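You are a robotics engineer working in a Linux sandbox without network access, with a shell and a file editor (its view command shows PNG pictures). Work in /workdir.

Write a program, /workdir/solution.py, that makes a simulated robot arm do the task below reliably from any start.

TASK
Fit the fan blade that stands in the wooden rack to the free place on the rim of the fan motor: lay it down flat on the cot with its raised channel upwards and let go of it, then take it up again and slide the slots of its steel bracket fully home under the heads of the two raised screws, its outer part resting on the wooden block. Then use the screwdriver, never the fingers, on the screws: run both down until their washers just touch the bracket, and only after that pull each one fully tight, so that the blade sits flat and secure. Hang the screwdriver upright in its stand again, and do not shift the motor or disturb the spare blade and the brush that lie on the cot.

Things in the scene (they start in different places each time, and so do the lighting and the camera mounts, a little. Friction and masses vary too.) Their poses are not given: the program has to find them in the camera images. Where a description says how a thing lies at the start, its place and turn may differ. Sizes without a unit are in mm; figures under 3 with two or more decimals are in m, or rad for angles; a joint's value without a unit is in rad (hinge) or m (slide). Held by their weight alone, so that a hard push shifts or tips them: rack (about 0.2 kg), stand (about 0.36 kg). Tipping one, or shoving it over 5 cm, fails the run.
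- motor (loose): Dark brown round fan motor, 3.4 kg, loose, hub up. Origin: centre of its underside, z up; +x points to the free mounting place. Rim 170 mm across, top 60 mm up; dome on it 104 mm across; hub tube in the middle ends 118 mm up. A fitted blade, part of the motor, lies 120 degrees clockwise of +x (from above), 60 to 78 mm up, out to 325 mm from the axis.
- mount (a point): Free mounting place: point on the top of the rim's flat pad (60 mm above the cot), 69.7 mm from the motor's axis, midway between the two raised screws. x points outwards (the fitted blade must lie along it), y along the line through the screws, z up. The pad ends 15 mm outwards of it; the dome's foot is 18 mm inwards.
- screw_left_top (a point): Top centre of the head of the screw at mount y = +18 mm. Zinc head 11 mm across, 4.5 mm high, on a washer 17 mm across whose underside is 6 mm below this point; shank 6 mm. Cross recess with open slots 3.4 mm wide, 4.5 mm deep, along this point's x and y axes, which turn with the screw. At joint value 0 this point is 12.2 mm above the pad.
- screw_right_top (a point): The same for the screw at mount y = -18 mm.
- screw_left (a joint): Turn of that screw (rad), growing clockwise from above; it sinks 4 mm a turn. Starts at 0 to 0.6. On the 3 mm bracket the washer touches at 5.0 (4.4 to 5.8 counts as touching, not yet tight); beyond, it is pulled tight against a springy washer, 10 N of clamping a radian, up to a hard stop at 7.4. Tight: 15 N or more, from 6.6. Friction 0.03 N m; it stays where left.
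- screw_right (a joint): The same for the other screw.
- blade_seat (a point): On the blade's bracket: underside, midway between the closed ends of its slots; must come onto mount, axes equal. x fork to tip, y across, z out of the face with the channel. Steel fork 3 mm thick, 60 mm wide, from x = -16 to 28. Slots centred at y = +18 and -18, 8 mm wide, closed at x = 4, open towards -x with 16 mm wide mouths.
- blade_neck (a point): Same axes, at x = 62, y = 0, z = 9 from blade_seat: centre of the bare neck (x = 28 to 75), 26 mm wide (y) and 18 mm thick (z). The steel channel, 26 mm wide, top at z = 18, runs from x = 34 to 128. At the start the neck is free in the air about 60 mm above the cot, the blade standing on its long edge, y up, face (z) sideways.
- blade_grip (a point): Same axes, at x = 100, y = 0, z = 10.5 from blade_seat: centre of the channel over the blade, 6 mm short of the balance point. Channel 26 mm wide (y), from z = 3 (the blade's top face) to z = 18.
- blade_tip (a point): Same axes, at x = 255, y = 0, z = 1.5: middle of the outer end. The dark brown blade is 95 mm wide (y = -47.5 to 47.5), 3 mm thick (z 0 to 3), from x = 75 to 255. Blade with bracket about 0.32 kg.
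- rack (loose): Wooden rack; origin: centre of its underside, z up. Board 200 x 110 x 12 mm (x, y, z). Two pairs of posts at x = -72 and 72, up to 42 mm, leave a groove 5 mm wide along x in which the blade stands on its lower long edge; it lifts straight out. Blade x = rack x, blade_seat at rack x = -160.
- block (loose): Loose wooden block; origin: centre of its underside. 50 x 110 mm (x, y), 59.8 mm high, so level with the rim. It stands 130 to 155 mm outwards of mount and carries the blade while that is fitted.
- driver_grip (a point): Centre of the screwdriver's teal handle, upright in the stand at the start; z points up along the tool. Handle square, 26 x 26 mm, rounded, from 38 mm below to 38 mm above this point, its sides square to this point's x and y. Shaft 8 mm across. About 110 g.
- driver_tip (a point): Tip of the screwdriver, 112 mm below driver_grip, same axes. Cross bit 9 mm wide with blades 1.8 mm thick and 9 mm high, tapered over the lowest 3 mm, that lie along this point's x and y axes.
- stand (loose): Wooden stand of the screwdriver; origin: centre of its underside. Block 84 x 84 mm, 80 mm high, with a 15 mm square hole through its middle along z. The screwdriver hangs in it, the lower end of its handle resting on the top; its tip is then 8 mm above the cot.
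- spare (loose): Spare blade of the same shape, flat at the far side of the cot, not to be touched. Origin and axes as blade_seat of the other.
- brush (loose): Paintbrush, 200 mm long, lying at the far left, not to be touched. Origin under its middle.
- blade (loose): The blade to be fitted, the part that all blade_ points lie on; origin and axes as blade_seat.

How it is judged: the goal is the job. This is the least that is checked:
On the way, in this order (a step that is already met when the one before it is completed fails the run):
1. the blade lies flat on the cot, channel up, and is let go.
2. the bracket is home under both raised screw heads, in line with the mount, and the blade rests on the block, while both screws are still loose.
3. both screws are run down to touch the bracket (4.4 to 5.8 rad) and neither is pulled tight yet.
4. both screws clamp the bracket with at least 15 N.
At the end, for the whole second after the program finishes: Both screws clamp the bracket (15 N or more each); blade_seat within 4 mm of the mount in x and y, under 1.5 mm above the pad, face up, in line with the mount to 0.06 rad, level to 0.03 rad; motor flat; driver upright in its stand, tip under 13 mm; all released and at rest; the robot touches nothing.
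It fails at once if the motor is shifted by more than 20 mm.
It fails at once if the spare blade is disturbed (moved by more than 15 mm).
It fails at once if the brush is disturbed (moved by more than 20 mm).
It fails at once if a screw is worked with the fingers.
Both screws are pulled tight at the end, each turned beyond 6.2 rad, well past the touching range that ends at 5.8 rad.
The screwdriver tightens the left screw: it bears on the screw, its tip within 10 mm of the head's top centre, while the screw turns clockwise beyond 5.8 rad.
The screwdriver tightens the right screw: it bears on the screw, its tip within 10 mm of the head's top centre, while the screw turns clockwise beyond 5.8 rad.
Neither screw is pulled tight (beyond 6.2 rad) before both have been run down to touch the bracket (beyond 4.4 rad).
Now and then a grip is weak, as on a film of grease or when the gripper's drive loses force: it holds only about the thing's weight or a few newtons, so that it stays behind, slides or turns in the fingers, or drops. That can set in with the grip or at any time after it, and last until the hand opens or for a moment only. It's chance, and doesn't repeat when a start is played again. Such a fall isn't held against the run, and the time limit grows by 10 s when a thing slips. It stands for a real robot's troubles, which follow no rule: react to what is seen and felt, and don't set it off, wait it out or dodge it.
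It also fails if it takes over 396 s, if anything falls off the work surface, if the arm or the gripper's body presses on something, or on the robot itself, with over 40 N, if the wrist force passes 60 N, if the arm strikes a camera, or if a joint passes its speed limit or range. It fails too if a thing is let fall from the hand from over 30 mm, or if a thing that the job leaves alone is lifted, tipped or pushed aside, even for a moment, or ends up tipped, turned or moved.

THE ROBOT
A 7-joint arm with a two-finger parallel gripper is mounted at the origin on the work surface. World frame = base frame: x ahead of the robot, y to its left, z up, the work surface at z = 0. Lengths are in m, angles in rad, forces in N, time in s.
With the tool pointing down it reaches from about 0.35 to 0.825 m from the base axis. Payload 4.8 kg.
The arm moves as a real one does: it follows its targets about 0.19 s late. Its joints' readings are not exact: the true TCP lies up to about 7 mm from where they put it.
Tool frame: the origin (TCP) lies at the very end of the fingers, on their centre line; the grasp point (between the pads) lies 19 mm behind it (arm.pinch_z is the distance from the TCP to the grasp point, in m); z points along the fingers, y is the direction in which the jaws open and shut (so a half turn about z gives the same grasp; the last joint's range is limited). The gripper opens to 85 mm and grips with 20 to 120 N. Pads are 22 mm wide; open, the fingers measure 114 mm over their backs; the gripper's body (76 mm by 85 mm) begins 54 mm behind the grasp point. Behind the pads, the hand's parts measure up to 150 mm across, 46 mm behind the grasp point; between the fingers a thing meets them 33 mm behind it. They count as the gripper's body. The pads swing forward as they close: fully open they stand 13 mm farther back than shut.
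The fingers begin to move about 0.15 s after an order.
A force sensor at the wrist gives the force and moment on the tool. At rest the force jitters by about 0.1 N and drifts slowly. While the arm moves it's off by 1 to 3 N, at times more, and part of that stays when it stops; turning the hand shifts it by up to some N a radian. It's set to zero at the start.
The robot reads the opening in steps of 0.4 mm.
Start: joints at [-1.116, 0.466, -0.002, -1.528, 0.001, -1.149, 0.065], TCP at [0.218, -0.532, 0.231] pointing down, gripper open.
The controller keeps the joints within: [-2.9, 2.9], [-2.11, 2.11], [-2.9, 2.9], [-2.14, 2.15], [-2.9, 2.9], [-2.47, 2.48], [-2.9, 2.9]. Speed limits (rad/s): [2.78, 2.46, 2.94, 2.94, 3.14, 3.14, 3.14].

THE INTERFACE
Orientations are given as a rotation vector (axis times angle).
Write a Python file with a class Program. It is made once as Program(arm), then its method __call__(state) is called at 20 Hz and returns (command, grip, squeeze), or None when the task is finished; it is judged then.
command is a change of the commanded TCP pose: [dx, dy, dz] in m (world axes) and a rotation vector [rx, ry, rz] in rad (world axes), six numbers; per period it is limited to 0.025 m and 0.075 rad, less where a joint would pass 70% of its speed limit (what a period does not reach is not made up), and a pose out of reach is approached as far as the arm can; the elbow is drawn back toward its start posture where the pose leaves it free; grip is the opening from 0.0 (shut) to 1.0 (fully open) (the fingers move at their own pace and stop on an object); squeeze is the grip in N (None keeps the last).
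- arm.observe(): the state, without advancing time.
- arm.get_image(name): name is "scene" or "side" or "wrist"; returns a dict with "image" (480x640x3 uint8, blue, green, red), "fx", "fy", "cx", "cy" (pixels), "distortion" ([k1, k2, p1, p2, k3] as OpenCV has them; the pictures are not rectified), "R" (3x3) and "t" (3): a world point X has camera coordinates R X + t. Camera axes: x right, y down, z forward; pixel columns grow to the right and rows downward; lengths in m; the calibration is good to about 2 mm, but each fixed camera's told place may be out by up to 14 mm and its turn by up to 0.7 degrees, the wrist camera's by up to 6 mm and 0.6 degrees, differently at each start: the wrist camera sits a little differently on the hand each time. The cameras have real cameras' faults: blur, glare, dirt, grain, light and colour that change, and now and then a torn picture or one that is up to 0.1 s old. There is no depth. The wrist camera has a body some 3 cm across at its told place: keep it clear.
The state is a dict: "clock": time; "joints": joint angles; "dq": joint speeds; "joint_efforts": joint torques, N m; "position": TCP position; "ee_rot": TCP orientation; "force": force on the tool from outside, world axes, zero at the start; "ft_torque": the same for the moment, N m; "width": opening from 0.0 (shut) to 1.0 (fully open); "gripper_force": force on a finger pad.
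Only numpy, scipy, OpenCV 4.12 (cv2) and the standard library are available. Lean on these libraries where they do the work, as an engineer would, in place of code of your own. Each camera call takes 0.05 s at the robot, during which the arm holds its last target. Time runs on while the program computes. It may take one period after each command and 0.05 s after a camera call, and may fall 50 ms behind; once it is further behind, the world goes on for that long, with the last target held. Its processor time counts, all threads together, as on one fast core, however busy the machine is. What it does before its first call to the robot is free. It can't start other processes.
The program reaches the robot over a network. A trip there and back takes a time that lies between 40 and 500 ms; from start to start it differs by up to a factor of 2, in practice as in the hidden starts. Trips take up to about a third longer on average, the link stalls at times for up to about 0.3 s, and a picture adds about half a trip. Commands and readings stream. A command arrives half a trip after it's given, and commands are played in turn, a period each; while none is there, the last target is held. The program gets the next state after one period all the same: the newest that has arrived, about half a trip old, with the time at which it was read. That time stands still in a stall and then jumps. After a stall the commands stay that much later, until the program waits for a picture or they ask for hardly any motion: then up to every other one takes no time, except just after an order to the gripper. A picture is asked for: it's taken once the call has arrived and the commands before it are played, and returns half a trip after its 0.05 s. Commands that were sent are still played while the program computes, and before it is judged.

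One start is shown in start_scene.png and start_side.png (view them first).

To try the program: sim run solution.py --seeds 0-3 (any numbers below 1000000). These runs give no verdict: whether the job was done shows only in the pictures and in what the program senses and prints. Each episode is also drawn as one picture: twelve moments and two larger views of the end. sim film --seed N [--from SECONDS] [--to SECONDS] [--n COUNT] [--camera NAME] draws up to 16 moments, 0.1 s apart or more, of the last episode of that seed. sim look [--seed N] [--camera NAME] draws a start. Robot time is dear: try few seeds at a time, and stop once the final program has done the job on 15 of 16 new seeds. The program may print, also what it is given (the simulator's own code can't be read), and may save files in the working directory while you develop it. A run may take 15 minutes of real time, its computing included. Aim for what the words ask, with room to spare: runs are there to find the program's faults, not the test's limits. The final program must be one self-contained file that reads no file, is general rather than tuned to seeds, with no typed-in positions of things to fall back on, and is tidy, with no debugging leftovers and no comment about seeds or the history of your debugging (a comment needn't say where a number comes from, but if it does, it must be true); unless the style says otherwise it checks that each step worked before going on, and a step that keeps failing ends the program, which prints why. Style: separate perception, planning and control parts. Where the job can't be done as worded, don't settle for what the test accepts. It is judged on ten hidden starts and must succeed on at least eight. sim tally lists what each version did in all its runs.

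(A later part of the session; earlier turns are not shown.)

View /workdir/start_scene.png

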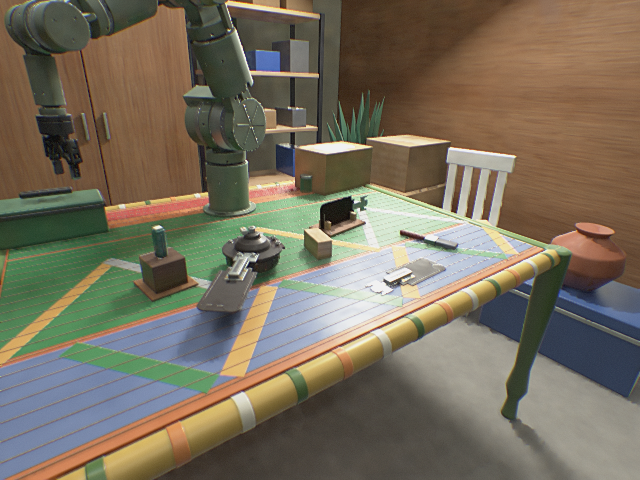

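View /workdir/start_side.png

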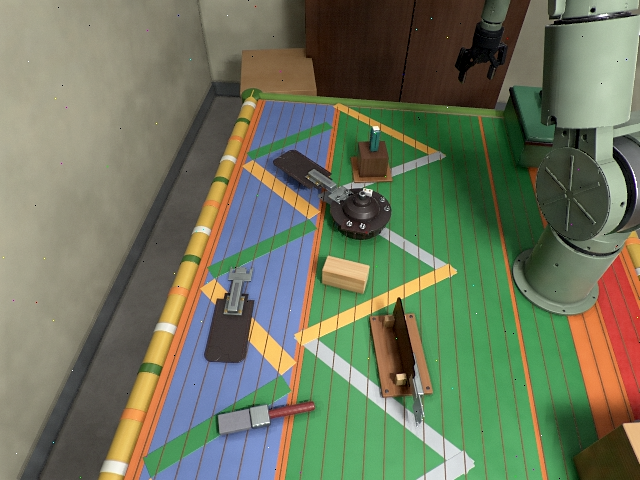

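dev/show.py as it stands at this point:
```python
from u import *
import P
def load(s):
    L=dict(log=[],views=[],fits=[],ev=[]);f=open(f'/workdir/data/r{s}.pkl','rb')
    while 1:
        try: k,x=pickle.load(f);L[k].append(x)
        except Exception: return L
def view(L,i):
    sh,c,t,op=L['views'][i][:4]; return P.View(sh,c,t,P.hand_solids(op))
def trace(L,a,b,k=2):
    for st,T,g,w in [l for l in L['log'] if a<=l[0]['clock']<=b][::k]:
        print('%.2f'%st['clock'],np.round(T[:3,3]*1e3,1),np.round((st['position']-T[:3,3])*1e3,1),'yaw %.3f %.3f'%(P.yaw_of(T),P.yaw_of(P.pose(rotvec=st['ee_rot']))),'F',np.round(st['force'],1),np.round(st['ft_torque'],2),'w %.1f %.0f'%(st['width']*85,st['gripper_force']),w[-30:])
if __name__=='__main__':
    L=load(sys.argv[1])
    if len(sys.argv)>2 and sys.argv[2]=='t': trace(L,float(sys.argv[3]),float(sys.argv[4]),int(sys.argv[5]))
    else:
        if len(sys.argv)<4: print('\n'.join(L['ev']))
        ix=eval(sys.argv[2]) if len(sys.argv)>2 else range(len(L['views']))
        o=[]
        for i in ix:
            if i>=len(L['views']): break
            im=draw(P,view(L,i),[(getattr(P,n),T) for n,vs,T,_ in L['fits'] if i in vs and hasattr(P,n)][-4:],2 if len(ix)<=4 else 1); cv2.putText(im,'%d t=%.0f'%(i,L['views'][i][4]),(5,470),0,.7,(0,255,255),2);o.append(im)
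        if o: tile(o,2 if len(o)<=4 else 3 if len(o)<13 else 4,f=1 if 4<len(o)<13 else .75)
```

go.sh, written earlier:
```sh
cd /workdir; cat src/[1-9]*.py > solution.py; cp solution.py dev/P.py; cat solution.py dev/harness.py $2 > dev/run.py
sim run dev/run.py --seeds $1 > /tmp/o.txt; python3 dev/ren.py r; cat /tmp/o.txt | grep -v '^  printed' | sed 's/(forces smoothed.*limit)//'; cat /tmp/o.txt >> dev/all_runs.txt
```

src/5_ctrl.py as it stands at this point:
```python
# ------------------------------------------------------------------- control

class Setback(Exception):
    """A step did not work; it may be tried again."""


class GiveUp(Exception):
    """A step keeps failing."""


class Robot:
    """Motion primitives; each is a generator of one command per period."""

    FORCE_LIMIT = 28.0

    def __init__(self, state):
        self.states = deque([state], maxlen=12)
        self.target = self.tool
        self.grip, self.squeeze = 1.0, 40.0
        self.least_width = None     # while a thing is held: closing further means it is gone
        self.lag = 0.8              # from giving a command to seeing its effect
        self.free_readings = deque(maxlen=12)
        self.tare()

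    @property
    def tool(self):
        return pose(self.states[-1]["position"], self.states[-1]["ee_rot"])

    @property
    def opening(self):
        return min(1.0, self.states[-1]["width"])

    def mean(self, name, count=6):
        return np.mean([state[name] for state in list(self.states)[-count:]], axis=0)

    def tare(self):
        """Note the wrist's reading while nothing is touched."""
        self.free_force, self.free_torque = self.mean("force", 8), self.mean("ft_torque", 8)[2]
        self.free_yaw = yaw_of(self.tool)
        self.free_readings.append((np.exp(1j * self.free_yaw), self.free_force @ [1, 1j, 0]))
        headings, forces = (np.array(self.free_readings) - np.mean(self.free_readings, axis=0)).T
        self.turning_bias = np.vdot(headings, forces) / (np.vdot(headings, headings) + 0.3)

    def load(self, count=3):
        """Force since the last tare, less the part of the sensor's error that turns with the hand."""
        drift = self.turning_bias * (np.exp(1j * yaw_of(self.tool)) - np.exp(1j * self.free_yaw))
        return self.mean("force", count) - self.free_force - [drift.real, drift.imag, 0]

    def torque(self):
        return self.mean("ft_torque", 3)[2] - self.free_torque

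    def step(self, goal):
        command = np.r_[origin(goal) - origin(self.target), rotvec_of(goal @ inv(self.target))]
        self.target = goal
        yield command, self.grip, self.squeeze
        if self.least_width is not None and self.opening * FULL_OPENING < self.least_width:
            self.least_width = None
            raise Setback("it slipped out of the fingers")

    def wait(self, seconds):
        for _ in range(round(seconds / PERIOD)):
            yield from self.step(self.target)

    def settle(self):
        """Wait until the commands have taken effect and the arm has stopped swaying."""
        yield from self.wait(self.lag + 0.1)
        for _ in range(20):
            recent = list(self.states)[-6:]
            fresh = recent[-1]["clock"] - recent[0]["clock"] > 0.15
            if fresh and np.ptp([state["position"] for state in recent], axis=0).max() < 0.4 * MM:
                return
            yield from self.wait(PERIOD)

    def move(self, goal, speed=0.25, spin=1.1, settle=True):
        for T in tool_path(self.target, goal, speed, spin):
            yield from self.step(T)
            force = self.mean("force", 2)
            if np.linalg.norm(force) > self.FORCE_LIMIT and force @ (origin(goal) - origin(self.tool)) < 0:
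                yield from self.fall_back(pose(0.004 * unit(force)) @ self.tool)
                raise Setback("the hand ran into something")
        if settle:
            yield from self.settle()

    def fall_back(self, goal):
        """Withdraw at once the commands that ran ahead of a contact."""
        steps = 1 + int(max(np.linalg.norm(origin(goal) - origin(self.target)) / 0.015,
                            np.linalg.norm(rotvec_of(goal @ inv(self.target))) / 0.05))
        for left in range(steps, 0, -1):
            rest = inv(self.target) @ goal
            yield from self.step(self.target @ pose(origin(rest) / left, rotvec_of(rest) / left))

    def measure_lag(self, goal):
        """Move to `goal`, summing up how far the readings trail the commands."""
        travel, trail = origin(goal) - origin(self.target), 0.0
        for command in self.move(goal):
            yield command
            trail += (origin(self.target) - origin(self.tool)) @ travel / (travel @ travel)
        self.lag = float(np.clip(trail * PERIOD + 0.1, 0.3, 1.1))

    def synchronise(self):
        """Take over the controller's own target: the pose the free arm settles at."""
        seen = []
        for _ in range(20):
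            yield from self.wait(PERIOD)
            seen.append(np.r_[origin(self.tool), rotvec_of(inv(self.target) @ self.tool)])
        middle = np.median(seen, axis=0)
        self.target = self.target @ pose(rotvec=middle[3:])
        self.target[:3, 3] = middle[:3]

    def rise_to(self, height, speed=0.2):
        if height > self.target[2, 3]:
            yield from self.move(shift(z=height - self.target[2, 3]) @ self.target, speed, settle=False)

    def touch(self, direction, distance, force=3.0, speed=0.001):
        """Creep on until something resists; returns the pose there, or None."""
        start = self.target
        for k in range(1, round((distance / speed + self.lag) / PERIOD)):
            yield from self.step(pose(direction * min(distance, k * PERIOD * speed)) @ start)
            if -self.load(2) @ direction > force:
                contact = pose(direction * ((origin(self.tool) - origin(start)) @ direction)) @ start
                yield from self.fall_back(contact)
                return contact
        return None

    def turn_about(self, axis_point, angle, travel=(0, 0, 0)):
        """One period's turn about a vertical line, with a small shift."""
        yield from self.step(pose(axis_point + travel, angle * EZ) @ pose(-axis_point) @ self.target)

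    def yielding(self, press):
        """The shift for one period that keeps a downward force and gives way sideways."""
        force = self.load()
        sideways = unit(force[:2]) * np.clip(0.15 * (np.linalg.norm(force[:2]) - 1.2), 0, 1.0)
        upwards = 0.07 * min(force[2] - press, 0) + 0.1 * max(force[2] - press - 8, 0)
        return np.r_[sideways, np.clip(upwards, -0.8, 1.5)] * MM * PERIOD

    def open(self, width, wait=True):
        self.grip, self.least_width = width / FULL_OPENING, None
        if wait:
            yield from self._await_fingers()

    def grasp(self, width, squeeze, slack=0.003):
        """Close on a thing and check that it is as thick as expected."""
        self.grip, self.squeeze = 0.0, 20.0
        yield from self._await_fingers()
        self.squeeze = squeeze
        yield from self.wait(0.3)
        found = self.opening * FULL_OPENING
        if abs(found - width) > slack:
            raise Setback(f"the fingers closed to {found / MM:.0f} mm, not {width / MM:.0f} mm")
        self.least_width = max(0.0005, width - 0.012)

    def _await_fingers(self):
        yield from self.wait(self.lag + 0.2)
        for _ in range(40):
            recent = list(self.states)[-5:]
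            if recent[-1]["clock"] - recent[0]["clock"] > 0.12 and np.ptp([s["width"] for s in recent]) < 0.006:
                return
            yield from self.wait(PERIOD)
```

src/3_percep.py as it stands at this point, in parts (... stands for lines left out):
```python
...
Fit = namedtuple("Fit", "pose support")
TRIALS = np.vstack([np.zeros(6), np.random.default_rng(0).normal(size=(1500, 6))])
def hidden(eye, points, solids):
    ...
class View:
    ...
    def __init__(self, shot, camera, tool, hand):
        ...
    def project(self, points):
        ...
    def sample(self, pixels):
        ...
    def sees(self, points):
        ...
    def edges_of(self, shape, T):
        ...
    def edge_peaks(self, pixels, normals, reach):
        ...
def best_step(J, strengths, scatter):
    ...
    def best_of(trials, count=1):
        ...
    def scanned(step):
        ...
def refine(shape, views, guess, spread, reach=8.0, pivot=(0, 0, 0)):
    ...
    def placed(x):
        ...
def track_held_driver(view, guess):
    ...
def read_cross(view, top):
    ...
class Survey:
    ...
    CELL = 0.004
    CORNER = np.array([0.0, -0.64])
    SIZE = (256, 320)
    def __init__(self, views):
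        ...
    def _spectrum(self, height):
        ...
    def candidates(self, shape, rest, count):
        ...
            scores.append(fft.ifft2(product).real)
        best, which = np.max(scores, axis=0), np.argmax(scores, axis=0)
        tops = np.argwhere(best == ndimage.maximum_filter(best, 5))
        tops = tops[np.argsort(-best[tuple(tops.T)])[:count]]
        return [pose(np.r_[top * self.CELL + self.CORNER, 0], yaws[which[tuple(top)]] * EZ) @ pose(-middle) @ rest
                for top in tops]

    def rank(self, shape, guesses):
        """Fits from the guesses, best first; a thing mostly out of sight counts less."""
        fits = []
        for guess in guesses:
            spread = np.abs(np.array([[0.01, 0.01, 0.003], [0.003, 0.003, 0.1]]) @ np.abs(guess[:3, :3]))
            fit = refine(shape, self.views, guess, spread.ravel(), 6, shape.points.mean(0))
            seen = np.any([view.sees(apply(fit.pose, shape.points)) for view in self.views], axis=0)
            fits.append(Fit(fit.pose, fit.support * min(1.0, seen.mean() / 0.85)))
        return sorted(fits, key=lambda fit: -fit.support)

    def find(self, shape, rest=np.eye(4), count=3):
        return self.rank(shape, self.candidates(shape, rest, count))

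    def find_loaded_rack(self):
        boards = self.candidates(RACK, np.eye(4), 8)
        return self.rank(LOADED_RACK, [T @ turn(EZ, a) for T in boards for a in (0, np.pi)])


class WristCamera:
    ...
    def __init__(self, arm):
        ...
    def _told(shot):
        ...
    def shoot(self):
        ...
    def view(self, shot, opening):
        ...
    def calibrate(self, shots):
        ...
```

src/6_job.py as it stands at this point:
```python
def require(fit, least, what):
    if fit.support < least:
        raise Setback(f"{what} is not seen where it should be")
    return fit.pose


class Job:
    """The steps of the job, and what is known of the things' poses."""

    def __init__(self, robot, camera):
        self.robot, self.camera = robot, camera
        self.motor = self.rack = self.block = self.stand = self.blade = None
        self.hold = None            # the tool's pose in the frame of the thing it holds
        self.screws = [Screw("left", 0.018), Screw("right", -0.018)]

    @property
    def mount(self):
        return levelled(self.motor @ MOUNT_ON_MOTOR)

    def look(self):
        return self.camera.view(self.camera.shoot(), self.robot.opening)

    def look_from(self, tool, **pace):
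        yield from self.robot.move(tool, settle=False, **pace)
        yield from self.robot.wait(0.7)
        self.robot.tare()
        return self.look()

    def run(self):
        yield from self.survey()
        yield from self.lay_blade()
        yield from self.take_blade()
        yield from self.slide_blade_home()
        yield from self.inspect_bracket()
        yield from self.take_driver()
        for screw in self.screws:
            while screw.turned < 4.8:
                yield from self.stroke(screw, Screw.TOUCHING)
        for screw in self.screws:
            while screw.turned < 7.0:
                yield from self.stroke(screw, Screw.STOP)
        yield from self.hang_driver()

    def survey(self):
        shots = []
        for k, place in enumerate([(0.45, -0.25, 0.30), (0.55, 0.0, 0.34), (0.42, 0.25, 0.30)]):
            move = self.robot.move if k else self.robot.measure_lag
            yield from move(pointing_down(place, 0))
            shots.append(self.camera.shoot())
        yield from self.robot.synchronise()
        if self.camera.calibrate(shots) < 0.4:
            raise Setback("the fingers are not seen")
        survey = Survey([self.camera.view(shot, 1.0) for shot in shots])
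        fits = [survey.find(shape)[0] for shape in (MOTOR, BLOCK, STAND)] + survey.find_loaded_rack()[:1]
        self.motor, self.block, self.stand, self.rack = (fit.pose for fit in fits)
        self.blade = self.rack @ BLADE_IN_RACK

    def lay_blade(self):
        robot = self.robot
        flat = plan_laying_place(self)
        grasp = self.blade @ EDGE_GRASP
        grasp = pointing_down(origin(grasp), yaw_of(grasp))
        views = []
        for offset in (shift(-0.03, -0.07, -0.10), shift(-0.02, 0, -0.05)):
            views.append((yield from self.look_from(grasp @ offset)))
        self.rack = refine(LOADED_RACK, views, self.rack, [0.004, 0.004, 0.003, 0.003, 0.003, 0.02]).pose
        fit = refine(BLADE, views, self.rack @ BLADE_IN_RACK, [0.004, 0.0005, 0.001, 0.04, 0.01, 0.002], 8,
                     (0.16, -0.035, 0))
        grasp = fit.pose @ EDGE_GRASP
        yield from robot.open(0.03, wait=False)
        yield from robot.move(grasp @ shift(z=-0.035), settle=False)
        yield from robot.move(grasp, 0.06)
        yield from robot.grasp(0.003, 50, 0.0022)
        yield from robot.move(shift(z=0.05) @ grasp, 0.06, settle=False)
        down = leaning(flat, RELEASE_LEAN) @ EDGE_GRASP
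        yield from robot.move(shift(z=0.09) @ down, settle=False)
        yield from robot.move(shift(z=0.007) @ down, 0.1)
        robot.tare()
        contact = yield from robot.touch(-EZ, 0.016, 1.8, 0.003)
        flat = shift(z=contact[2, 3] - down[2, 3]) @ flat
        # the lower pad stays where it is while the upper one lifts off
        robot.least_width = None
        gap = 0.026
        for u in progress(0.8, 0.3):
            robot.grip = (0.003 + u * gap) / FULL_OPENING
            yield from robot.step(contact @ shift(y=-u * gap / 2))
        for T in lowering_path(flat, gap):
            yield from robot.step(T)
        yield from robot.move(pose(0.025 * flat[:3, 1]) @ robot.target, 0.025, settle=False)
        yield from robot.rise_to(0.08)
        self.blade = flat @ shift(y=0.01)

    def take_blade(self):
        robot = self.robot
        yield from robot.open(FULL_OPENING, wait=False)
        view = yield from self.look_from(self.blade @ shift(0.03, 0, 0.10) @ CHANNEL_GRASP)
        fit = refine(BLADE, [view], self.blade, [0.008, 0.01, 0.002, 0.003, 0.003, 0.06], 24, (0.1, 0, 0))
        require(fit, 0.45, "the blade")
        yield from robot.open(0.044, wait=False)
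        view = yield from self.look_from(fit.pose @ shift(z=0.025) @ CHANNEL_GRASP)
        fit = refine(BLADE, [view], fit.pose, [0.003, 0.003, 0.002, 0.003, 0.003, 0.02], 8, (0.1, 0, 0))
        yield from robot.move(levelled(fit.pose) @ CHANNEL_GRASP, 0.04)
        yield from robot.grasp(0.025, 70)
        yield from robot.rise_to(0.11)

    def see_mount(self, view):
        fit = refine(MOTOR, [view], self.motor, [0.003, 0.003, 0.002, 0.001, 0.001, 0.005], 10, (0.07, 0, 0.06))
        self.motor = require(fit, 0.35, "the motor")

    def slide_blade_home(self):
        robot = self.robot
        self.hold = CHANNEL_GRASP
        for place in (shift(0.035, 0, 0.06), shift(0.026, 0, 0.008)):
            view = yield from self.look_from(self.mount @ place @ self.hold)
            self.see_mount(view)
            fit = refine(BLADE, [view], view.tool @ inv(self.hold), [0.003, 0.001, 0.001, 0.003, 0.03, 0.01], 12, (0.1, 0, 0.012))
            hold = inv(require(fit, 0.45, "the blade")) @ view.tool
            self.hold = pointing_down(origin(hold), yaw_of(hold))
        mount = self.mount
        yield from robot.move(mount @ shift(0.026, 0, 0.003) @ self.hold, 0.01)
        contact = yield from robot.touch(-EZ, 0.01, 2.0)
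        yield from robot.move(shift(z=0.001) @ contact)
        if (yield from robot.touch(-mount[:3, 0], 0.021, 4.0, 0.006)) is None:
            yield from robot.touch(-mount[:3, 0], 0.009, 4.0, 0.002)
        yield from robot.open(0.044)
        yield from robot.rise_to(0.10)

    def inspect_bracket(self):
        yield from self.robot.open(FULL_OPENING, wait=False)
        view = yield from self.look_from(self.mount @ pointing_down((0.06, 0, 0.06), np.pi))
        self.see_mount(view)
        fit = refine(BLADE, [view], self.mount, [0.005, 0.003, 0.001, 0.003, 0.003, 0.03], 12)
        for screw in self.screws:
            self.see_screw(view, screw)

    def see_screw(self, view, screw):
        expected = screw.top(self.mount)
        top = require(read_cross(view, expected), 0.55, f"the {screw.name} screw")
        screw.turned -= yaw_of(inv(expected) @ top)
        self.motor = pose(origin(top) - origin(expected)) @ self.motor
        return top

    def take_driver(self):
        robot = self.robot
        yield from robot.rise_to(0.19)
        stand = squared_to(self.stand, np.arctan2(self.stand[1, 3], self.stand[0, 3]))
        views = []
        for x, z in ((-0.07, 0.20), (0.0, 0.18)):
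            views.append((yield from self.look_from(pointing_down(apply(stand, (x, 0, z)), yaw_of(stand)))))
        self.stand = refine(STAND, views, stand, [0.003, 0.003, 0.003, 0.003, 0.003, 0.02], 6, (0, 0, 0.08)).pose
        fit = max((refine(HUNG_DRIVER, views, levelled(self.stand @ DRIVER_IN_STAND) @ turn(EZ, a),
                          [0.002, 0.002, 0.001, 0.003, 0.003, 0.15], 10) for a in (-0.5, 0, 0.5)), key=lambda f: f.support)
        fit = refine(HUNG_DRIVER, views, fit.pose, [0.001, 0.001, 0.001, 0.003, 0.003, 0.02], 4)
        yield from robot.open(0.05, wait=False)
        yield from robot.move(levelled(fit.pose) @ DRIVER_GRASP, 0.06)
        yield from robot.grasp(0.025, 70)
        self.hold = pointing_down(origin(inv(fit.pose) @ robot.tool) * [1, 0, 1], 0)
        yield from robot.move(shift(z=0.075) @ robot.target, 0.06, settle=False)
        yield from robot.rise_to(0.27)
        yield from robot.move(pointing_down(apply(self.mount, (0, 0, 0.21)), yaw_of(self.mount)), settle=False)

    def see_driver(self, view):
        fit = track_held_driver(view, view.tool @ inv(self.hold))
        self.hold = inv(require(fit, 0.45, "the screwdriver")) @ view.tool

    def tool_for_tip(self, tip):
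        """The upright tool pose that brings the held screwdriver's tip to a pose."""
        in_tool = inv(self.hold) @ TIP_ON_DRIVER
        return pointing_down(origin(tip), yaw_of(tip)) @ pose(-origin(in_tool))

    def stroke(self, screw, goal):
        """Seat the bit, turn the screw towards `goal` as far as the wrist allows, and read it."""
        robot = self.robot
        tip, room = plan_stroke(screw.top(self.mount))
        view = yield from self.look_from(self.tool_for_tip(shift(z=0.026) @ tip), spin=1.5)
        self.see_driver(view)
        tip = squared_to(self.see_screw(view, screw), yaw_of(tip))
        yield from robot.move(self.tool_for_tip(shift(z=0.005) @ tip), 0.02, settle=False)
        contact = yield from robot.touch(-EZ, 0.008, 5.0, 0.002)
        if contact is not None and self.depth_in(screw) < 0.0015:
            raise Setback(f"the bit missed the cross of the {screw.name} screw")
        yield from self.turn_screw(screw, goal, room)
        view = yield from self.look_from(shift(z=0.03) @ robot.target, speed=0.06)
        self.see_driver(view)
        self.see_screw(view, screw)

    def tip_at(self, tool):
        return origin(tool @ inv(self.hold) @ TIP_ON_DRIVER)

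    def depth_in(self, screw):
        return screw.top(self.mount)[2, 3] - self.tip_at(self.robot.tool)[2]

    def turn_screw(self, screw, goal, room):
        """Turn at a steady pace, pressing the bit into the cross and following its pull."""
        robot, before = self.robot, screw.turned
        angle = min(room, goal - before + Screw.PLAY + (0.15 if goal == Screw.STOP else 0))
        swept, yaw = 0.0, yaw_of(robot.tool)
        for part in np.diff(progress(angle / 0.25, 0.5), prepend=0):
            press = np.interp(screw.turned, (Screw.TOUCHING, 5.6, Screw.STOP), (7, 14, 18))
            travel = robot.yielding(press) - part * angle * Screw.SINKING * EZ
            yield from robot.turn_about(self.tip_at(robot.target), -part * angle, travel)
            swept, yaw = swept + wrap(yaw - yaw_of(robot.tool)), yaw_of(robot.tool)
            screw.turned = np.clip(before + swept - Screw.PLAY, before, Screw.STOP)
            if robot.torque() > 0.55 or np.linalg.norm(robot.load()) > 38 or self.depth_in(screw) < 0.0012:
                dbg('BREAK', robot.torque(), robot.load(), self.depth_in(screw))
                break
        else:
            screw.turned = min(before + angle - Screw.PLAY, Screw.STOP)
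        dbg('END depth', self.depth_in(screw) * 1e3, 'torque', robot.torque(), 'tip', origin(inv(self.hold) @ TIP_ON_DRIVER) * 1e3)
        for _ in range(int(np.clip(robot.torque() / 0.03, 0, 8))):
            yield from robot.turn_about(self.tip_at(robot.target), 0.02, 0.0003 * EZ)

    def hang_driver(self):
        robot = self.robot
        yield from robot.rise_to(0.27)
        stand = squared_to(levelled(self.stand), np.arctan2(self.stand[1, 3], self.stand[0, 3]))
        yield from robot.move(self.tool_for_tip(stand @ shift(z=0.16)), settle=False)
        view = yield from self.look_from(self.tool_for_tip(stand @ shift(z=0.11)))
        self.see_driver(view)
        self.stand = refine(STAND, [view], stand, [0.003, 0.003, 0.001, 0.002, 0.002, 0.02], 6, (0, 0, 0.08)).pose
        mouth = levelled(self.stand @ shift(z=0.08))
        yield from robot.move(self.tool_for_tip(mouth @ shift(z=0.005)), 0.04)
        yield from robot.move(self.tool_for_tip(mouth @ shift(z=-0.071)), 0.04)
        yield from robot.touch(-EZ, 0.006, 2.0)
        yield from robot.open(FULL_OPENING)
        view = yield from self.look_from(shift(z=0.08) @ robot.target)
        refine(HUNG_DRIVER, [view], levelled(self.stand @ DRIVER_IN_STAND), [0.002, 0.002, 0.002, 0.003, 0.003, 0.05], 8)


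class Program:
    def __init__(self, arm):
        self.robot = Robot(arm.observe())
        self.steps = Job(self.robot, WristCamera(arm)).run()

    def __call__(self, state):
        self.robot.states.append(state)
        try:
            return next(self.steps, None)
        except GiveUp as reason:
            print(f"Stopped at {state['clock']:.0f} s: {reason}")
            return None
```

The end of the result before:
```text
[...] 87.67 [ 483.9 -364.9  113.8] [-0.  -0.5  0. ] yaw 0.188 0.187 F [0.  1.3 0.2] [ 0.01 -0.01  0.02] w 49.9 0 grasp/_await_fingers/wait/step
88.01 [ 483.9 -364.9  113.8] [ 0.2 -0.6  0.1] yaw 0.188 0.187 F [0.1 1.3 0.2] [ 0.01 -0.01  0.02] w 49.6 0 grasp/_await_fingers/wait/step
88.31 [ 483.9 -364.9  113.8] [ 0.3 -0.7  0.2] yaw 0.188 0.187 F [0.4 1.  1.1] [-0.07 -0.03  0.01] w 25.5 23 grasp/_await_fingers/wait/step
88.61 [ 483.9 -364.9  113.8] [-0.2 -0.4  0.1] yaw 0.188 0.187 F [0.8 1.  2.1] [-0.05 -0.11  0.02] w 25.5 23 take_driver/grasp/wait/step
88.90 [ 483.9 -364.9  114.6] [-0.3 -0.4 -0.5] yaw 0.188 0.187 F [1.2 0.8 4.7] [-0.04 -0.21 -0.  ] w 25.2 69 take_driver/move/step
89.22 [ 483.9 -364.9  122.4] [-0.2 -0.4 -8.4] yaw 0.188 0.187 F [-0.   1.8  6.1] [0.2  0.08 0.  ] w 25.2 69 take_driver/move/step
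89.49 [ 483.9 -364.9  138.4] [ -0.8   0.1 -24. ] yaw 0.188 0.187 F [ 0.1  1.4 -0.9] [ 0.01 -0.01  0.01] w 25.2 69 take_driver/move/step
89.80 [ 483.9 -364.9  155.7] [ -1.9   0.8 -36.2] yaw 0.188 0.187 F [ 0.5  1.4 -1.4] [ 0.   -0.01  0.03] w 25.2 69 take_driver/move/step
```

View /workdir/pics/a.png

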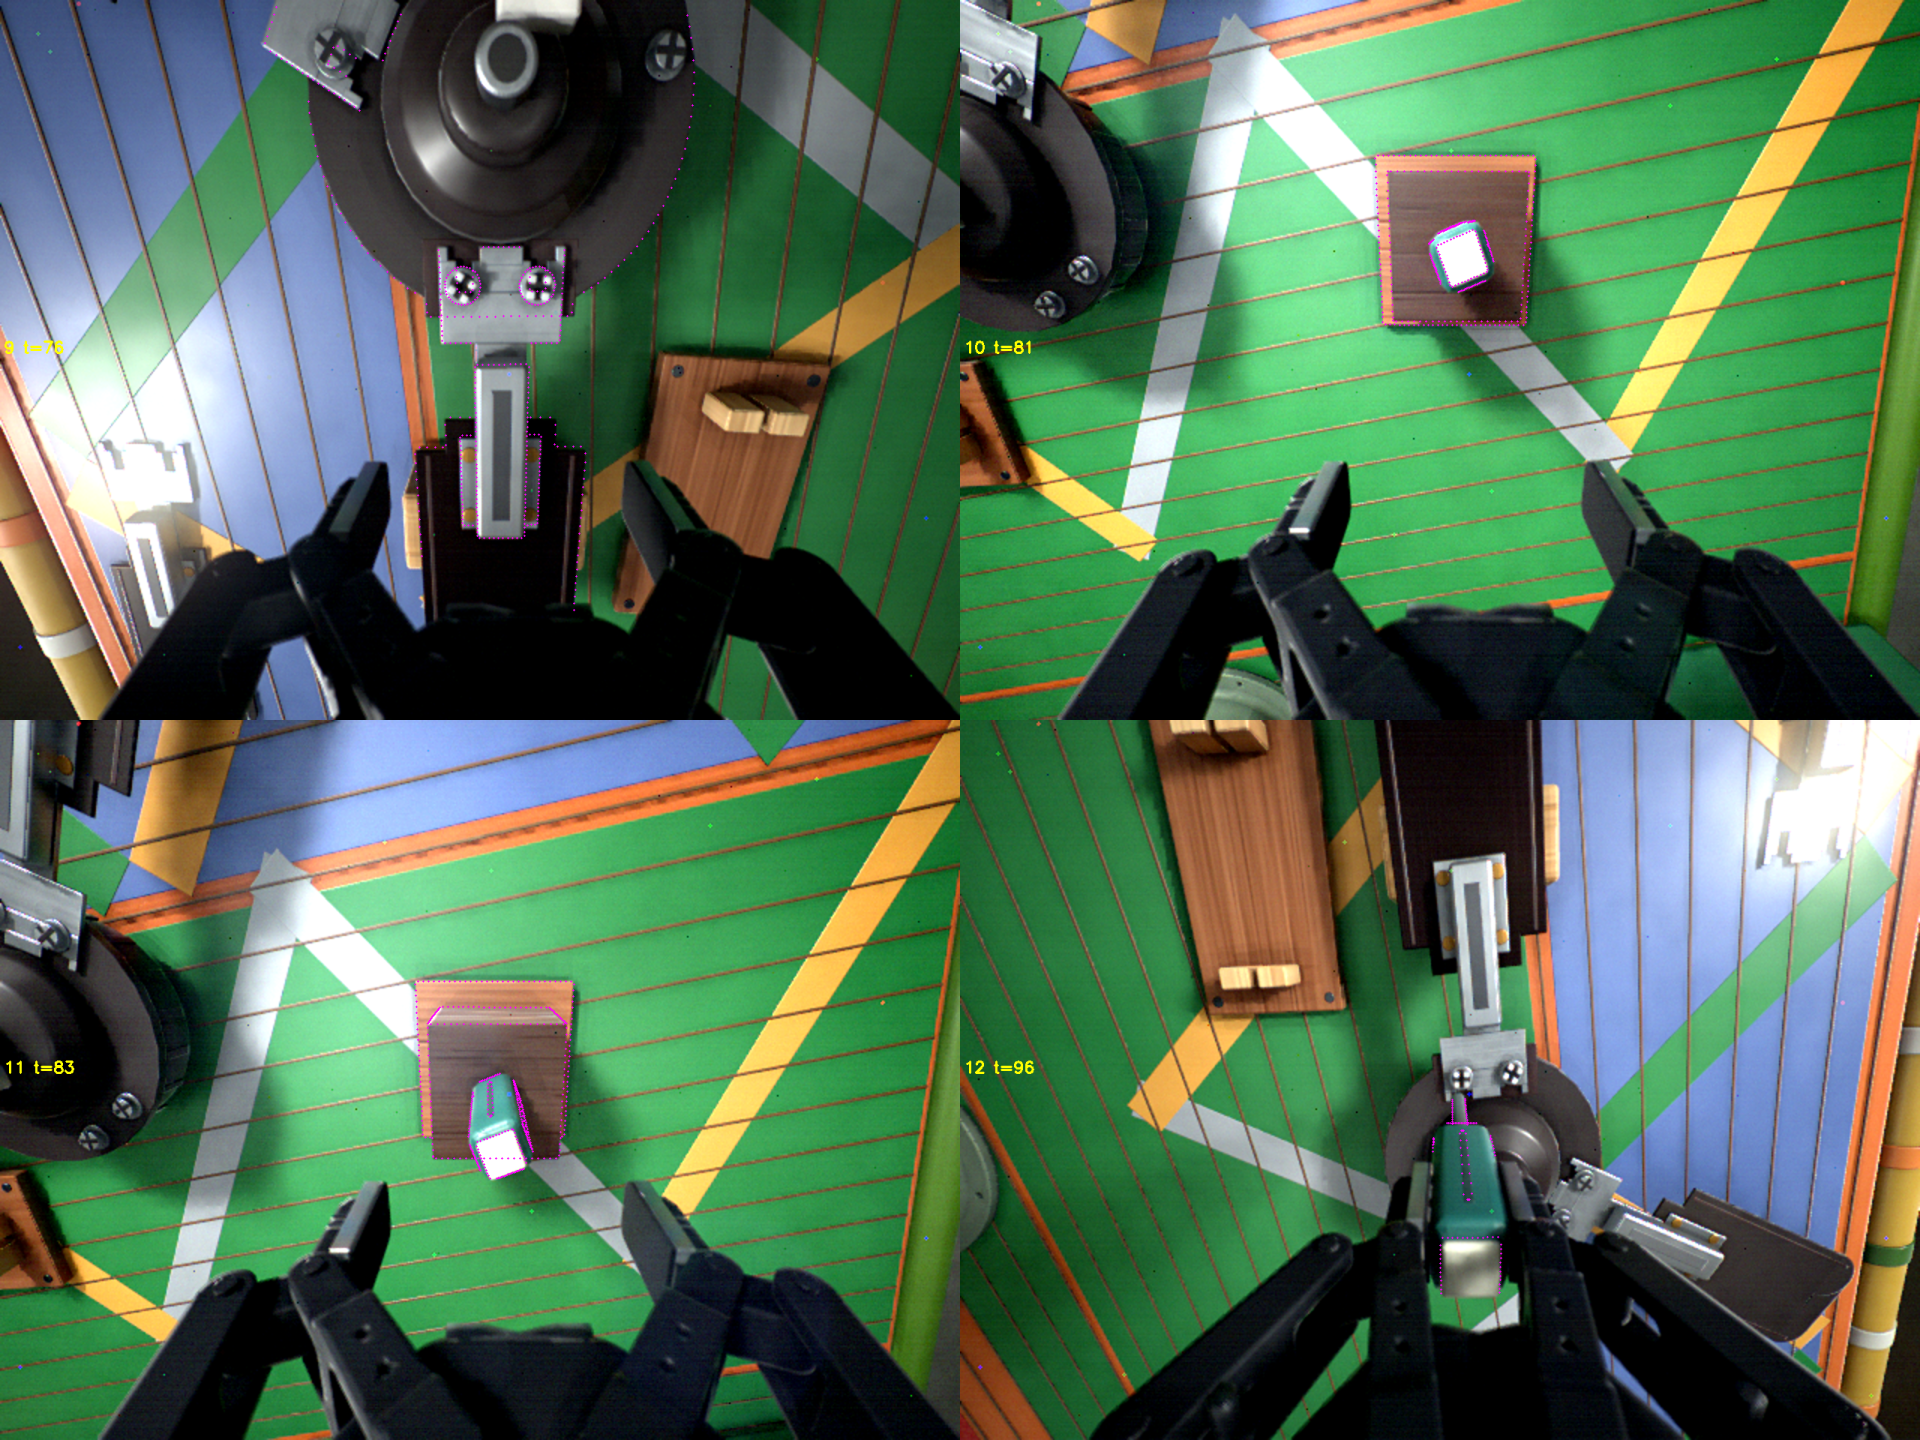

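```bash
cd /workdir/dev; python3 - <<'E'
from show import *
np.set_printoptions(precision=2)
for s in (0,1,'b3'):
    L=load(s);l=L['log']
    print(s,l[0][0]['position']*1e3,[ (x[0]['position']-l[0][0]['position'])*1e3 for x in l[1:8:2]])
    e=np.array([x[0]['position']-x[1][:3,3] for x in l if 'synchronise' in x[3]])*1e3;print(e[::2].T)
for s in range(1,10):
    log,ims=pickle.load(open(f'/workdir/data/o{s}.pkl','rb'));print(log[0][0]['position']*1e3,[(st['position']-p)*1e3 for (c,st),p in zip(ims[1:],([.45,-.25,.30],[.52,0,.34],[.45,.25,.30]))])
E
```

```text
0 [ 217.85 -531.61  230.59] [array([-0.01, -0.  ,  0.01]), array([-0.02, -0.  ,  0.  ]), array([ 0.  ,  0.01, -0.01]), array([-0.01, -0.01,  0.  ])]
[[ 0.52  0.55  0.54  0.56  0.57  0.22  0.16  0.13  0.36  0.41]
 [-0.37 -0.07 -0.06 -0.1  -0.14 -0.41 -0.68 -0.44 -0.11 -0.15]
 [ 0.73  0.59  0.6   0.61  0.6   0.6   0.64  0.93  1.04  0.91]]
1 [ 217.85 -531.61  230.6 ] [array([-0.01, -0.  , -0.  ]), array([-0., -0.,  0.]), array([-0.01, -0.01, -0.01]), array([-0.01, -0.01, -0.  ])]
[[ 0.48  0.5   0.47  0.49  0.5   0.47  0.49  0.79  0.36  0.16]
 [-0.43 -0.09 -0.09 -0.11 -0.16 -0.31 -0.3  -0.02 -0.21 -0.34]
 [ 0.68  0.59  0.59  0.58  0.58  0.59  0.93  1.07  0.75  0.49]]
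b3 [ 217.84 -531.61  230.59] [array([ 0., -0.,  0.]), array([ 0.01, -0.01,  0.01]), array([0.01, 0.  , 0.  ]), array([-0.  , -0.  ,  0.01])]
[[ 0.46  0.53  0.5   0.51  0.52  0.32  0.55  0.55  0.3   0.17]
 [-0.31 -0.1  -0.07 -0.09 -0.27 -0.42 -0.22 -0.14 -0.26 -0.31]
 [ 0.72  0.6   0.59  0.59  0.59  0.64  0.94  0.98  0.73  0.49]]
[ 217.85 -531.61  230.59] [array([ 0.12, -0.61,  0.88]), array([ 0.24, -0.92,  0.52]), array([ 0.5 , -0.62,  0.56])]
[ 217.86 -531.61  230.59] [array([ 0.16, -0.48,  0.66]), array([ 0.2 , -0.62,  0.53]), array([ 0.41, -0.47,  0.57])]
[ 217.85 -531.61  230.59] [array([ 0.12, -0.61,  0.88]), array([ 0.23, -1.11,  0.57]), array([ 0.59, -0.76,  0.56])]
[ 217.85 -531.61  230.59] [array([ 0.13, -0.46,  0.62]), array([ 0.23, -1.04,  0.58]), array([ 0.45, -0.52,  0.54])]
[ 217.85 -531.6   230.59] [array([ 0.15, -0.54,  0.71]), array([ 0.25, -1.04,  0.55]), array([ 0.53, -0.64,  0.6 ])]
[ 217.84 -531.62  230.6 ] [array([ 0.14, -0.57,  0.78]), array([ 0.24, -0.89,  0.52]), array([ 0.62, -0.87,  0.59])]
[ 217.84 -531.6   230.58] [array([ 0.13, -0.62,  0.88]), array([ 0.23, -1.15,  0.61]), array([ 0.61, -0.9 ,  0.58])]
[ 217.85 -531.62  230.6 ] [array([ 0.18, -0.41,  0.45]), array([ 0.23, -0.83,  0.58]), array([ 0.57, -0.73,  0.54])]
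[ 217.87 -531.62  230.6 ] [array([ 0.09, -0.6 ,  0.86]), array([ 0.21, -1.06,  0.54]), array([ 0.55, -0.7 ,  0.53])]
```

```bash
cd /workdir; python3 - <<'E'
s=open('src/5_ctrl.py').read()
a=s.index('    def synchronise');b=s.index('    def rise_to')
s=s[:a]+s[b:]
s=s.replace('''    def mean(self''','''    @property
    def holding(self):
        return self.least_width is not None

    def mean(self''')
s=s.replace("if self.least_width is not None and","if self.holding and")
open('src/5_ctrl.py','w').write(s)

s=open('src/3_percep.py').read()
s=s.replace('''    def find_loaded_rack(self):''','''    def find_fallen(self, shape, rests, earlier):
        """Fits of a dropped thing, also leaning on others, leaving out what `earlier` showed."""
        fits, middle = [], shape.points.mean(0)
        for rest in rests:
            for guess in self.candidates(shape, rest, 4):
                fit = refine(shape, self.views, guess, [0.005, 0.005, 0.01, 0.15, 0.1, 0.04], 14, middle)
                fit = refine(shape, self.views, fit.pose, [0.003, 0.003, 0.005, 0.08, 0.05, 0.02], 8, middle)
                if refine(shape, earlier.views, fit.pose, [0.002] * 6, 4).support < 0.75 * fit.support:
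                    fits.append(self._discounted(shape, fit))
        return fits

    def find_loaded_rack(self):''')
s=s.replace('''            seen = np.any([view.sees(apply(fit.pose, shape.points)) for view in self.views], axis=0)
            fits.append(Fit(fit.pose, fit.support * min(1.0, seen.mean() / 0.85)))
''','''            fits.append(self._discounted(shape, fit))
''').replace('''    def rank(self, shape, guesses):
        """Fits from the guesses, best first; a thing mostly out of sight counts less."""''','''    def _discounted(self, shape, fit):
        """A thing that is mostly out of sight counts for less."""
        seen = np.any([view.sees(apply(fit.pose, shape.points)) for view in self.views], axis=0)
        return Fit(fit.pose, fit.support * min(1.0, seen.mean() / 0.85))

    def rank(self, shape, guesses):
        """Fits from the guesses, best first."""''')
open('src/3_percep.py','w').write(s)

s=open('src/6_job.py').read()
s=s.replace("        yield from self.robot.synchronise()\n","")
a=s.index('    def run(');b=s.index('    def survey')
s=s[:a]+'''    def run(self):
        yield from self.attempt("finding the things", self.survey, self.robot.settle, 2)
        yield from self.attempt("fitting the blade", self.fit_blade, self.recover_blade, 5)
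        yield from self.attempt("driving the screws", self.drive_screws, self.recover_driver, 6)
        yield from self.hang_driver()

    def attempt(self, name, step, recover, tries):
        for count in range(tries):
            try:
                if count:
                    yield from recover()
                return (yield from step())
            except Setback as reason:
                print(f"{self.robot.states[-1]['clock']:.0f} s, {name}: {reason}")
        raise GiveUp(f"{name} failed {tries} times")

    def fit_blade(self):
        if tilt_of(self.blade) > 0.8:
            yield from self.lay_blade()
        yield from self.take_blade()
        yield from self.slide_blade_home()
        yield from self.inspect_bracket()

    def look_around(self):
        """Let go, rise, and survey the surroundings of the hand."""
        robot = self.robot
        yield from robot.open(0.045)
        yield from robot.rise_to(0.2)
        yield from robot.open(FULL_OPENING, wait=False)
        x, y, _ = origin(robot.tool)
        bearing, reach = np.arctan2(y, x), np.clip(np.hypot(x, y), 0.45, 0.7)
        views = []
        for dx, dy in ((-0.04, -0.07), (0.02, 0.07)):
            views.append((yield from self.look_from(turn(EZ, bearing) @ pointing_down((reach + dx, dy, 0.23), 0))))
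        return Survey(views)

    def recover_blade(self):
        survey = yield from self.look_around()
        rests = [shift(z=z) @ turn(EX, roll) for roll in (0, np.pi) for z in (0.01, 0.05)]
        fits = survey.find_fallen(BLADE, rests, self.overview)
        rack = refine(RACK, survey.views, self.rack, [0.01, 0.01, 0.001, 0.002, 0.002, 0.1], 15)
        if rack.support > 0.4:
            self.rack = rack.pose
        fits.append(self.racked_blade(survey.views))
        dbg([(round(f.support, 2), origin(f.pose) * 1e3, round(tilt_of(f.pose), 2)) for f in fits])
        self.blade = require(max(fits, key=lambda fit: fit.support), 0.4, "the blade")

    def racked_blade(self, views):
        return refine(BLADE, views, self.rack @ BLADE_IN_RACK, [0.006, 0.0005, 0.001, 0.04, 0.01, 0.002], 12,
                      (0.16, -0.035, 0))

    def drive_screws(self):
        if not self.robot.holding:
            yield from self.take_driver()
            yield from self.gauge_height()
        for goal, enough in ((Screw.TOUCHING, 4.75), (Screw.STOP, 7.0)):
            for screw in self.screws:
                while screw.turned < enough:
                    yield from self.stroke(screw, goal)

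    def recover_driver(self):
        yield from self.robot.move(shift(z=0.03) @ self.robot.target, 0.05)
        if not self.robot.holding:
            raise GiveUp("lost")

    def gauge_height(self):
        """Touch the bracket with the bit, which ties the screws' height to the tool's length."""
        robot = self.robot
        spot = pose(apply(self.mount, (0.016, 0, 0.003)), (yaw_of(self.mount) - 2.0) * EZ)
        yield from robot.move(self.tool_for_tip(shift(z=0.1) @ spot), settle=False)
        self.see_driver((yield from self.look_from(self.tool_for_tip(shift(z=0.03) @ spot))))
        yield from robot.move(self.tool_for_tip(shift(z=0.006) @ spot), 0.025, settle=False)
        contact = yield from robot.touch(-EZ, 0.012, 3.0, 0.002)
        if contact is None:
            raise Setback("the bit did not find the bracket")
        dbg('GAUGE', (self.tip_at(contact)[2] - spot[2, 3]) * 1e3)
        self.motor = shift(z=self.tip_at(contact)[2] + 0.0003 - spot[2, 3]) @ self.motor
        yield from robot.move(shift(z=0.025) @ contact, 0.05, settle=False)

'''+s[b:]
s=s.replace("        survey = Survey([self.camera.view(shot, 1.0)","        self.overview = survey = Survey([self.camera.view(shot, 1.0)")
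s=s.replace('''        fit = refine(BLADE, views, self.rack @ BLADE_IN_RACK, [0.004, 0.0005, 0.001, 0.04, 0.01, 0.002], 8,
                     (0.16, -0.035, 0))
''','''        fit = self.racked_blade(views)
''')
s=s.replace("        yield from robot.move(pointing_down(apply(self.mount, (0, 0, 0.21)), yaw_of(self.mount)), settle=False)\n","")
s=s.replace("shift(z=0.001) @ contact","shift(z=0.0005) @ contact")
a=s.index("        contact = yield from robot.touch(-EZ, 0.008, 5.0");b=s.index("        yield from self.turn_screw")
s=s[:a]+"        yield from self.seat_bit(screw, tip)\n"+s[b:]
s=s.replace("        yield from robot.move(self.tool_for_tip(shift(z=0.005) @ tip), 0.02, settle=False)\n","")
s=s.replace("    def tip_at(",'''    def seat_bit(self, screw, tip):
        """Lower the bit into the cross, steering by the arm's readings; feel about if it lands on top."""
        robot = self.robot
        for dx, dy in ((0, 0), (1, 0), (-1, 0), (0, 1), (0, -1)):
            aim = tip @ shift(1.2 * MM * dx, 1.2 * MM * dy)
            yield from robot.move(self.tool_for_tip(shift(z=0.004) @ aim), 0.02, settle=False)
            for _ in range(140):
                error = (self.tip_at(robot.tool) - origin(aim)) * [1, 1, 0]
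                trim = -0.025 * error * (np.linalg.norm(error) < 1.1 * MM)     # larger ones are passing stiction
                yield from robot.step(pose(trim - 0.0015 * PERIOD * EZ) @ robot.target)
                if self.depth_in(screw) > 0.0022:
                    dbg('SEATED', robot.load())
                    return
                if robot.load()[2] > 7:
                    dbg('MISS', self.depth_in(screw) * 1e3, robot.load(), error * 1e3)
                    break
        raise Setback(f"the bit does not enter the cross of the {screw.name} screw")

    def tip_at(''')
open('src/6_job.py','w').write(s)
E
sed -i "s/('rank',/('rank','find_fallen',/" dev/harness.py
time bash dev/go.sh 0-1; cd dev; python3 show.py 0 'range(0)';python3 show.py 1 'range(0)' | tail -n +24
```

```text
seed 0: ran (247.85 s, 4.31 s of it while the program computed)
  peaks : {'wrist_N': 47.78, 'joint_speed': 0.47}
    /workdir/data/tmp_246715126962.pkl
    lag 0.71
seed 1: ran (139.65 s, 16.29 s of it while the program computed)
  peaks : {'wrist_N': 10.16, 'joint_speed': 0.34}
    /workdir/data/tmp_246724396459.pkl
    51 s, fitting the blade: it slipped out of the fingers
    71 s, fitting the blade: the fingers closed to 0 mm, not 3 mm
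    92 s, fitting the blade: the fingers closed to 0 mm, not 3 mm
    115 s, fitting the blade: the fingers closed to 0 mm, not 3 mm
    138 s, fitting the blade: the fingers closed to 0 mm, not 3 mm
    Stopped at 138 s: fitting the blade failed 5 times
    lag 0.63
seed 0 drawn, picture: /workdir/pics/film_36_0.png
seed 1 drawn, picture: /workdir/pics/film_36_1.png
2 run
12.9 rank MOTOR [0.62 0.36 0.25] at [ 547.51 -134.27   -1.11] yaw 1.139
12.9 rank BLOCK [0.52 0.43 0.38] at [631.54  70.11   1.19] yaw -1.955
12.9 rank STAND [0.63 0.45 0.33] at [ 467.45 -347.37   -2.85] yaw -0.126
12.9 rank LOADED_RACK [0.58 0.43 0.41 0.39] at [383.09 301.44  -2.23] yaw -1.602
21.5 lay_blade fit LOADED_RACK v[3, 4] sup 0.60 d [ 1.84 -1.2   0.86] [ 6.15 -0.07  2.71] at [381.82 299.64  -1.38]
21.5 racked_blade fit BLADE v[3, 4] sup 0.65 d [ 0.07  0.06 -0.1 ] [33.15 -4.94 -0.26] at [387.5  459.45  58.26]
36.8 touch (array([266.58, 459.14,  35.95]), np.float64(6.4))
45.4 take_blade fit BLADE v[5] sup 0.74 d [ 1.4   0.4  -0.89] [-0.09  1.22  4.16] at [261.59 563.94  -0.32]
48.0 take_blade fit BLADE v[6] sup 0.73 d [0.02 0.23 0.97] [ 0.35  0.52 -0.17] at [261.81 563.91   0.65]
58.1 see_mount fit MOTOR v[7] sup 0.72 d [-3.8   1.44 -1.5 ] [0.   0.   1.27] at [ 544.62 -137.11   -2.62]
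58.1 slide_blade_home fit BLADE v[7] sup 0.67 d [-0.46 -0.01 -0.82] [ 0.66 -1.35 -2.42] at [591.29 -40.   119.37]
60.6 see_mount fit MOTOR v[8] sup 0.69 d [0.01 0.41 0.32] [-0.   -0.01 -1.46] at [ 544.25 -136.94   -2.3 ]
60.6 slide_blade_home fit BLADE v[8] sup 0.70 d [-0.06  0.01 -0.31] [ 0.5   8.73 -0.98] at [584.68 -50.69  66.39]
65.5 touch (array([627.55,  44.9 ,  68.33]), np.float64(1.4))
70.8 touch None
74.6 touch (array([616.29,  20.46,  68.83]), np.float64(5.9))
77.9 see_mount fit MOTOR v[9] sup 0.50 d [-0.39 -1.05 -1.22] [-0.08  0.01 -1.43] at [ 545.05 -137.73   -3.52]
77.9 inspect_bracket fit BLADE v[9] sup 0.61 d [0.28 0.21 1.19] [0.03 0.01 2.98] at [574.1  -74.22  57.83]
77.9 cross v9 sup 0.89 [-0.33  0.3 ] dturn 0.10
77.9    SCREW left 0.40
77.9 cross v9 sup 0.92 [0.31 0.12] dturn 0.10
77.9    SCREW right 0.40
85.8 take_driver fit STAND v[10, 11] sup 0.75 d [ 2.24 -1.58  2.39] [ 3.9  -0.7   5.96] at [ 469.47 -349.23   -0.46]
85.8 take_driver fit HUNG_DRIVER v[10, 11] sup 0.75 d [ 0.05 -0.    0.33] [ 0.46 -0.    1.28] at [ 469.42 -349.87  119.06]
99.1 held v12 sup 0.62 tip [ -1.27  -0.04 108.87]
104.7 touch (array([581.66, -60.61, 169.55]), np.float64(5.0))
104.7 GAUGE 1.037104145252793
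109.4 held v13 sup 0.56 tip [ -1.25  -0.2  108.87]
109.4 cross v13 sup 0.77 [-0.74  0.14] dturn -0.00
109.4    SCREW left 0.40
117.3 SEATED [-0.03 -0.16  0.06]
137.0 END depth 5.233426772883757 torque 0.011828534455251779 tip [ -1.25  -0.2  108.87]
138.8 held v14 sup 0.74 tip [ -1.24  -0.46 108.87]
138.8 cross v14 sup 0.86 [3.07 0.36] dturn -0.10
138.8    SCREW left 4.95
144.6 held v15 sup 0.66 tip [ -1.2   -0.53 108.88]
144.6 cross v15 sup 0.77 [-1.35  0.59] dturn -0.00
144.6    SCREW right 0.40
152.3 SEATED [ 0.11  0.04 -0.13]
171.9 END depth 5.39853012154777 torque 0.020781248082962625 tip [ -1.2   -0.53 108.88]
173.7 held v16 sup 0.67 tip [ -1.19  -0.72 108.88]
173.7 cross v16 sup 0.84 [2.64 0.99] dturn -0.10
173.7    SCREW right 4.95
179.7 held v17 sup 0.63 tip [ -1.17  -0.8  108.88]
179.7 cross v17 sup 0.76 [-1.06  0.84] dturn 0.00
179.7    SCREW left 4.95
187.4 SEATED [0.37 0.02 0.2 ]
198.9 END depth 4.8346604797729755 torque -0.07099588316478364 tip [ -1.17  -0.8  108.88]
200.7 held v18 sup 0.73 tip [ -1.16  -0.97 108.88]
200.7 cross v18 sup 0.73 [-0.67  3.29] dturn 0.56
200.7    SCREW left 7.96
204.8 held v19 sup 0.71 tip [ -1.12  -0.9  108.88]
204.8 cross v19 sup 0.77 [-0.82 -1.27] dturn -0.03
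204.8    SCREW right 4.92
212.9 SEATED [-0.42 -0.36  0.44]
224.6 END depth 4.662425867077963 torque 0.023064134979156693 tip [ -1.12  -0.9  108.88]
226.3 held v20 sup 0.68 tip [ -1.14  -0.99 108.88]
226.3 cross v20 sup 0.69 [-0.67  3.29] dturn 0.59
226.3    SCREW right 7.99
232.3 held v21 sup 0.76 tip [ -1.15  -1.12 108.88]
232.3 hang_driver fit STAND v[21] sup 0.72 d [-0.02  0.21 -0.08] [ 0.99 -0.71  2.34] at [ 469.48 -349.02   -0.54]
242.6 touch (array([ 470.42, -350.34,  114.77]), np.float64(2.6))
245.7 hang_driver fit HUNG_DRIVER v[22] sup 0.77 d [ 0.72 -0.19  1.11] [ 1.42 -0.28 -7.43] at [ 470.07 -349.4   118.57]
109.6 racked_blade fit BLADE v[17, 18] sup 0.41 d [0.6  0.01 0.09] [-2.29  0.58 -0.08] at [444.73 315.95  57.06]
122.7 recover_blade fit RACK v[19, 20] sup 0.84 d [-3.06  2.13  0.46] [0.09 0.09 1.23] at [425.33 160.9   -2.19]
122.7 racked_blade fit BLADE v[19, 20] sup 0.26 d [-14.12  -0.05   0.4 ] [-20.46   8.51  -0.05] at [448.63 333.37  57.5 ]
122.7 [(np.float64(0.75), array([336.43, 476.37,  -0.25]), np.float64(0.01)), (np.float64(0.39), array([294.47, 472.84,  -5.36]), np.float64(0.09)), (np.float64(0.63), array([339.24, 472.8 ,   6.33]), np.float64(0.05)), (np.float64(0.42), array([205.7 , 320.53,  55.92]), np.float64(0.13)), (np.float64(0.57), array([344.79, 473.74,  18.27]), np.float64(0.13)), (np.float64(0.81), array([336.46, 475.87,   3.76]), np.float64(3.12)), (np.float64(0.81), array([336.45, 475.88,   3.74]), np.float64(3.12)), (np.float64(0.56), array([349.87, 374.93,  16.05]), np.float64(3.07)), (np.float64(0.47), array([305.64, 318.85,   1.39]), np.float64(2.96)), (np.float64(0.49), array([349.21, 470.17,  34.12]), np.float64(2.92)), (np.float64(0.46), array([356.97, 362.26,  53.27]), np.float64(2.97)), (np.float64(0.26), array([448.63, 333.37,  57.5 ]), np.float64(1.55))]
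132.7 lay_blade fit LOADED_RACK v[21, 22] sup 0.49 d [ 3.61 -0.47 -1.47] [0.09 0.05 3.58] at [424.4  157.38  -3.67]
132.7 racked_blade fit BLADE v[21, 22] sup 0.42 d [-3.34 -0.02 -2.13] [-53.11  -0.21  -0.02] at [448.23 318.93  56.06]

real	6m1.778s
user	0m0.076s
sys	0m0.027s
```

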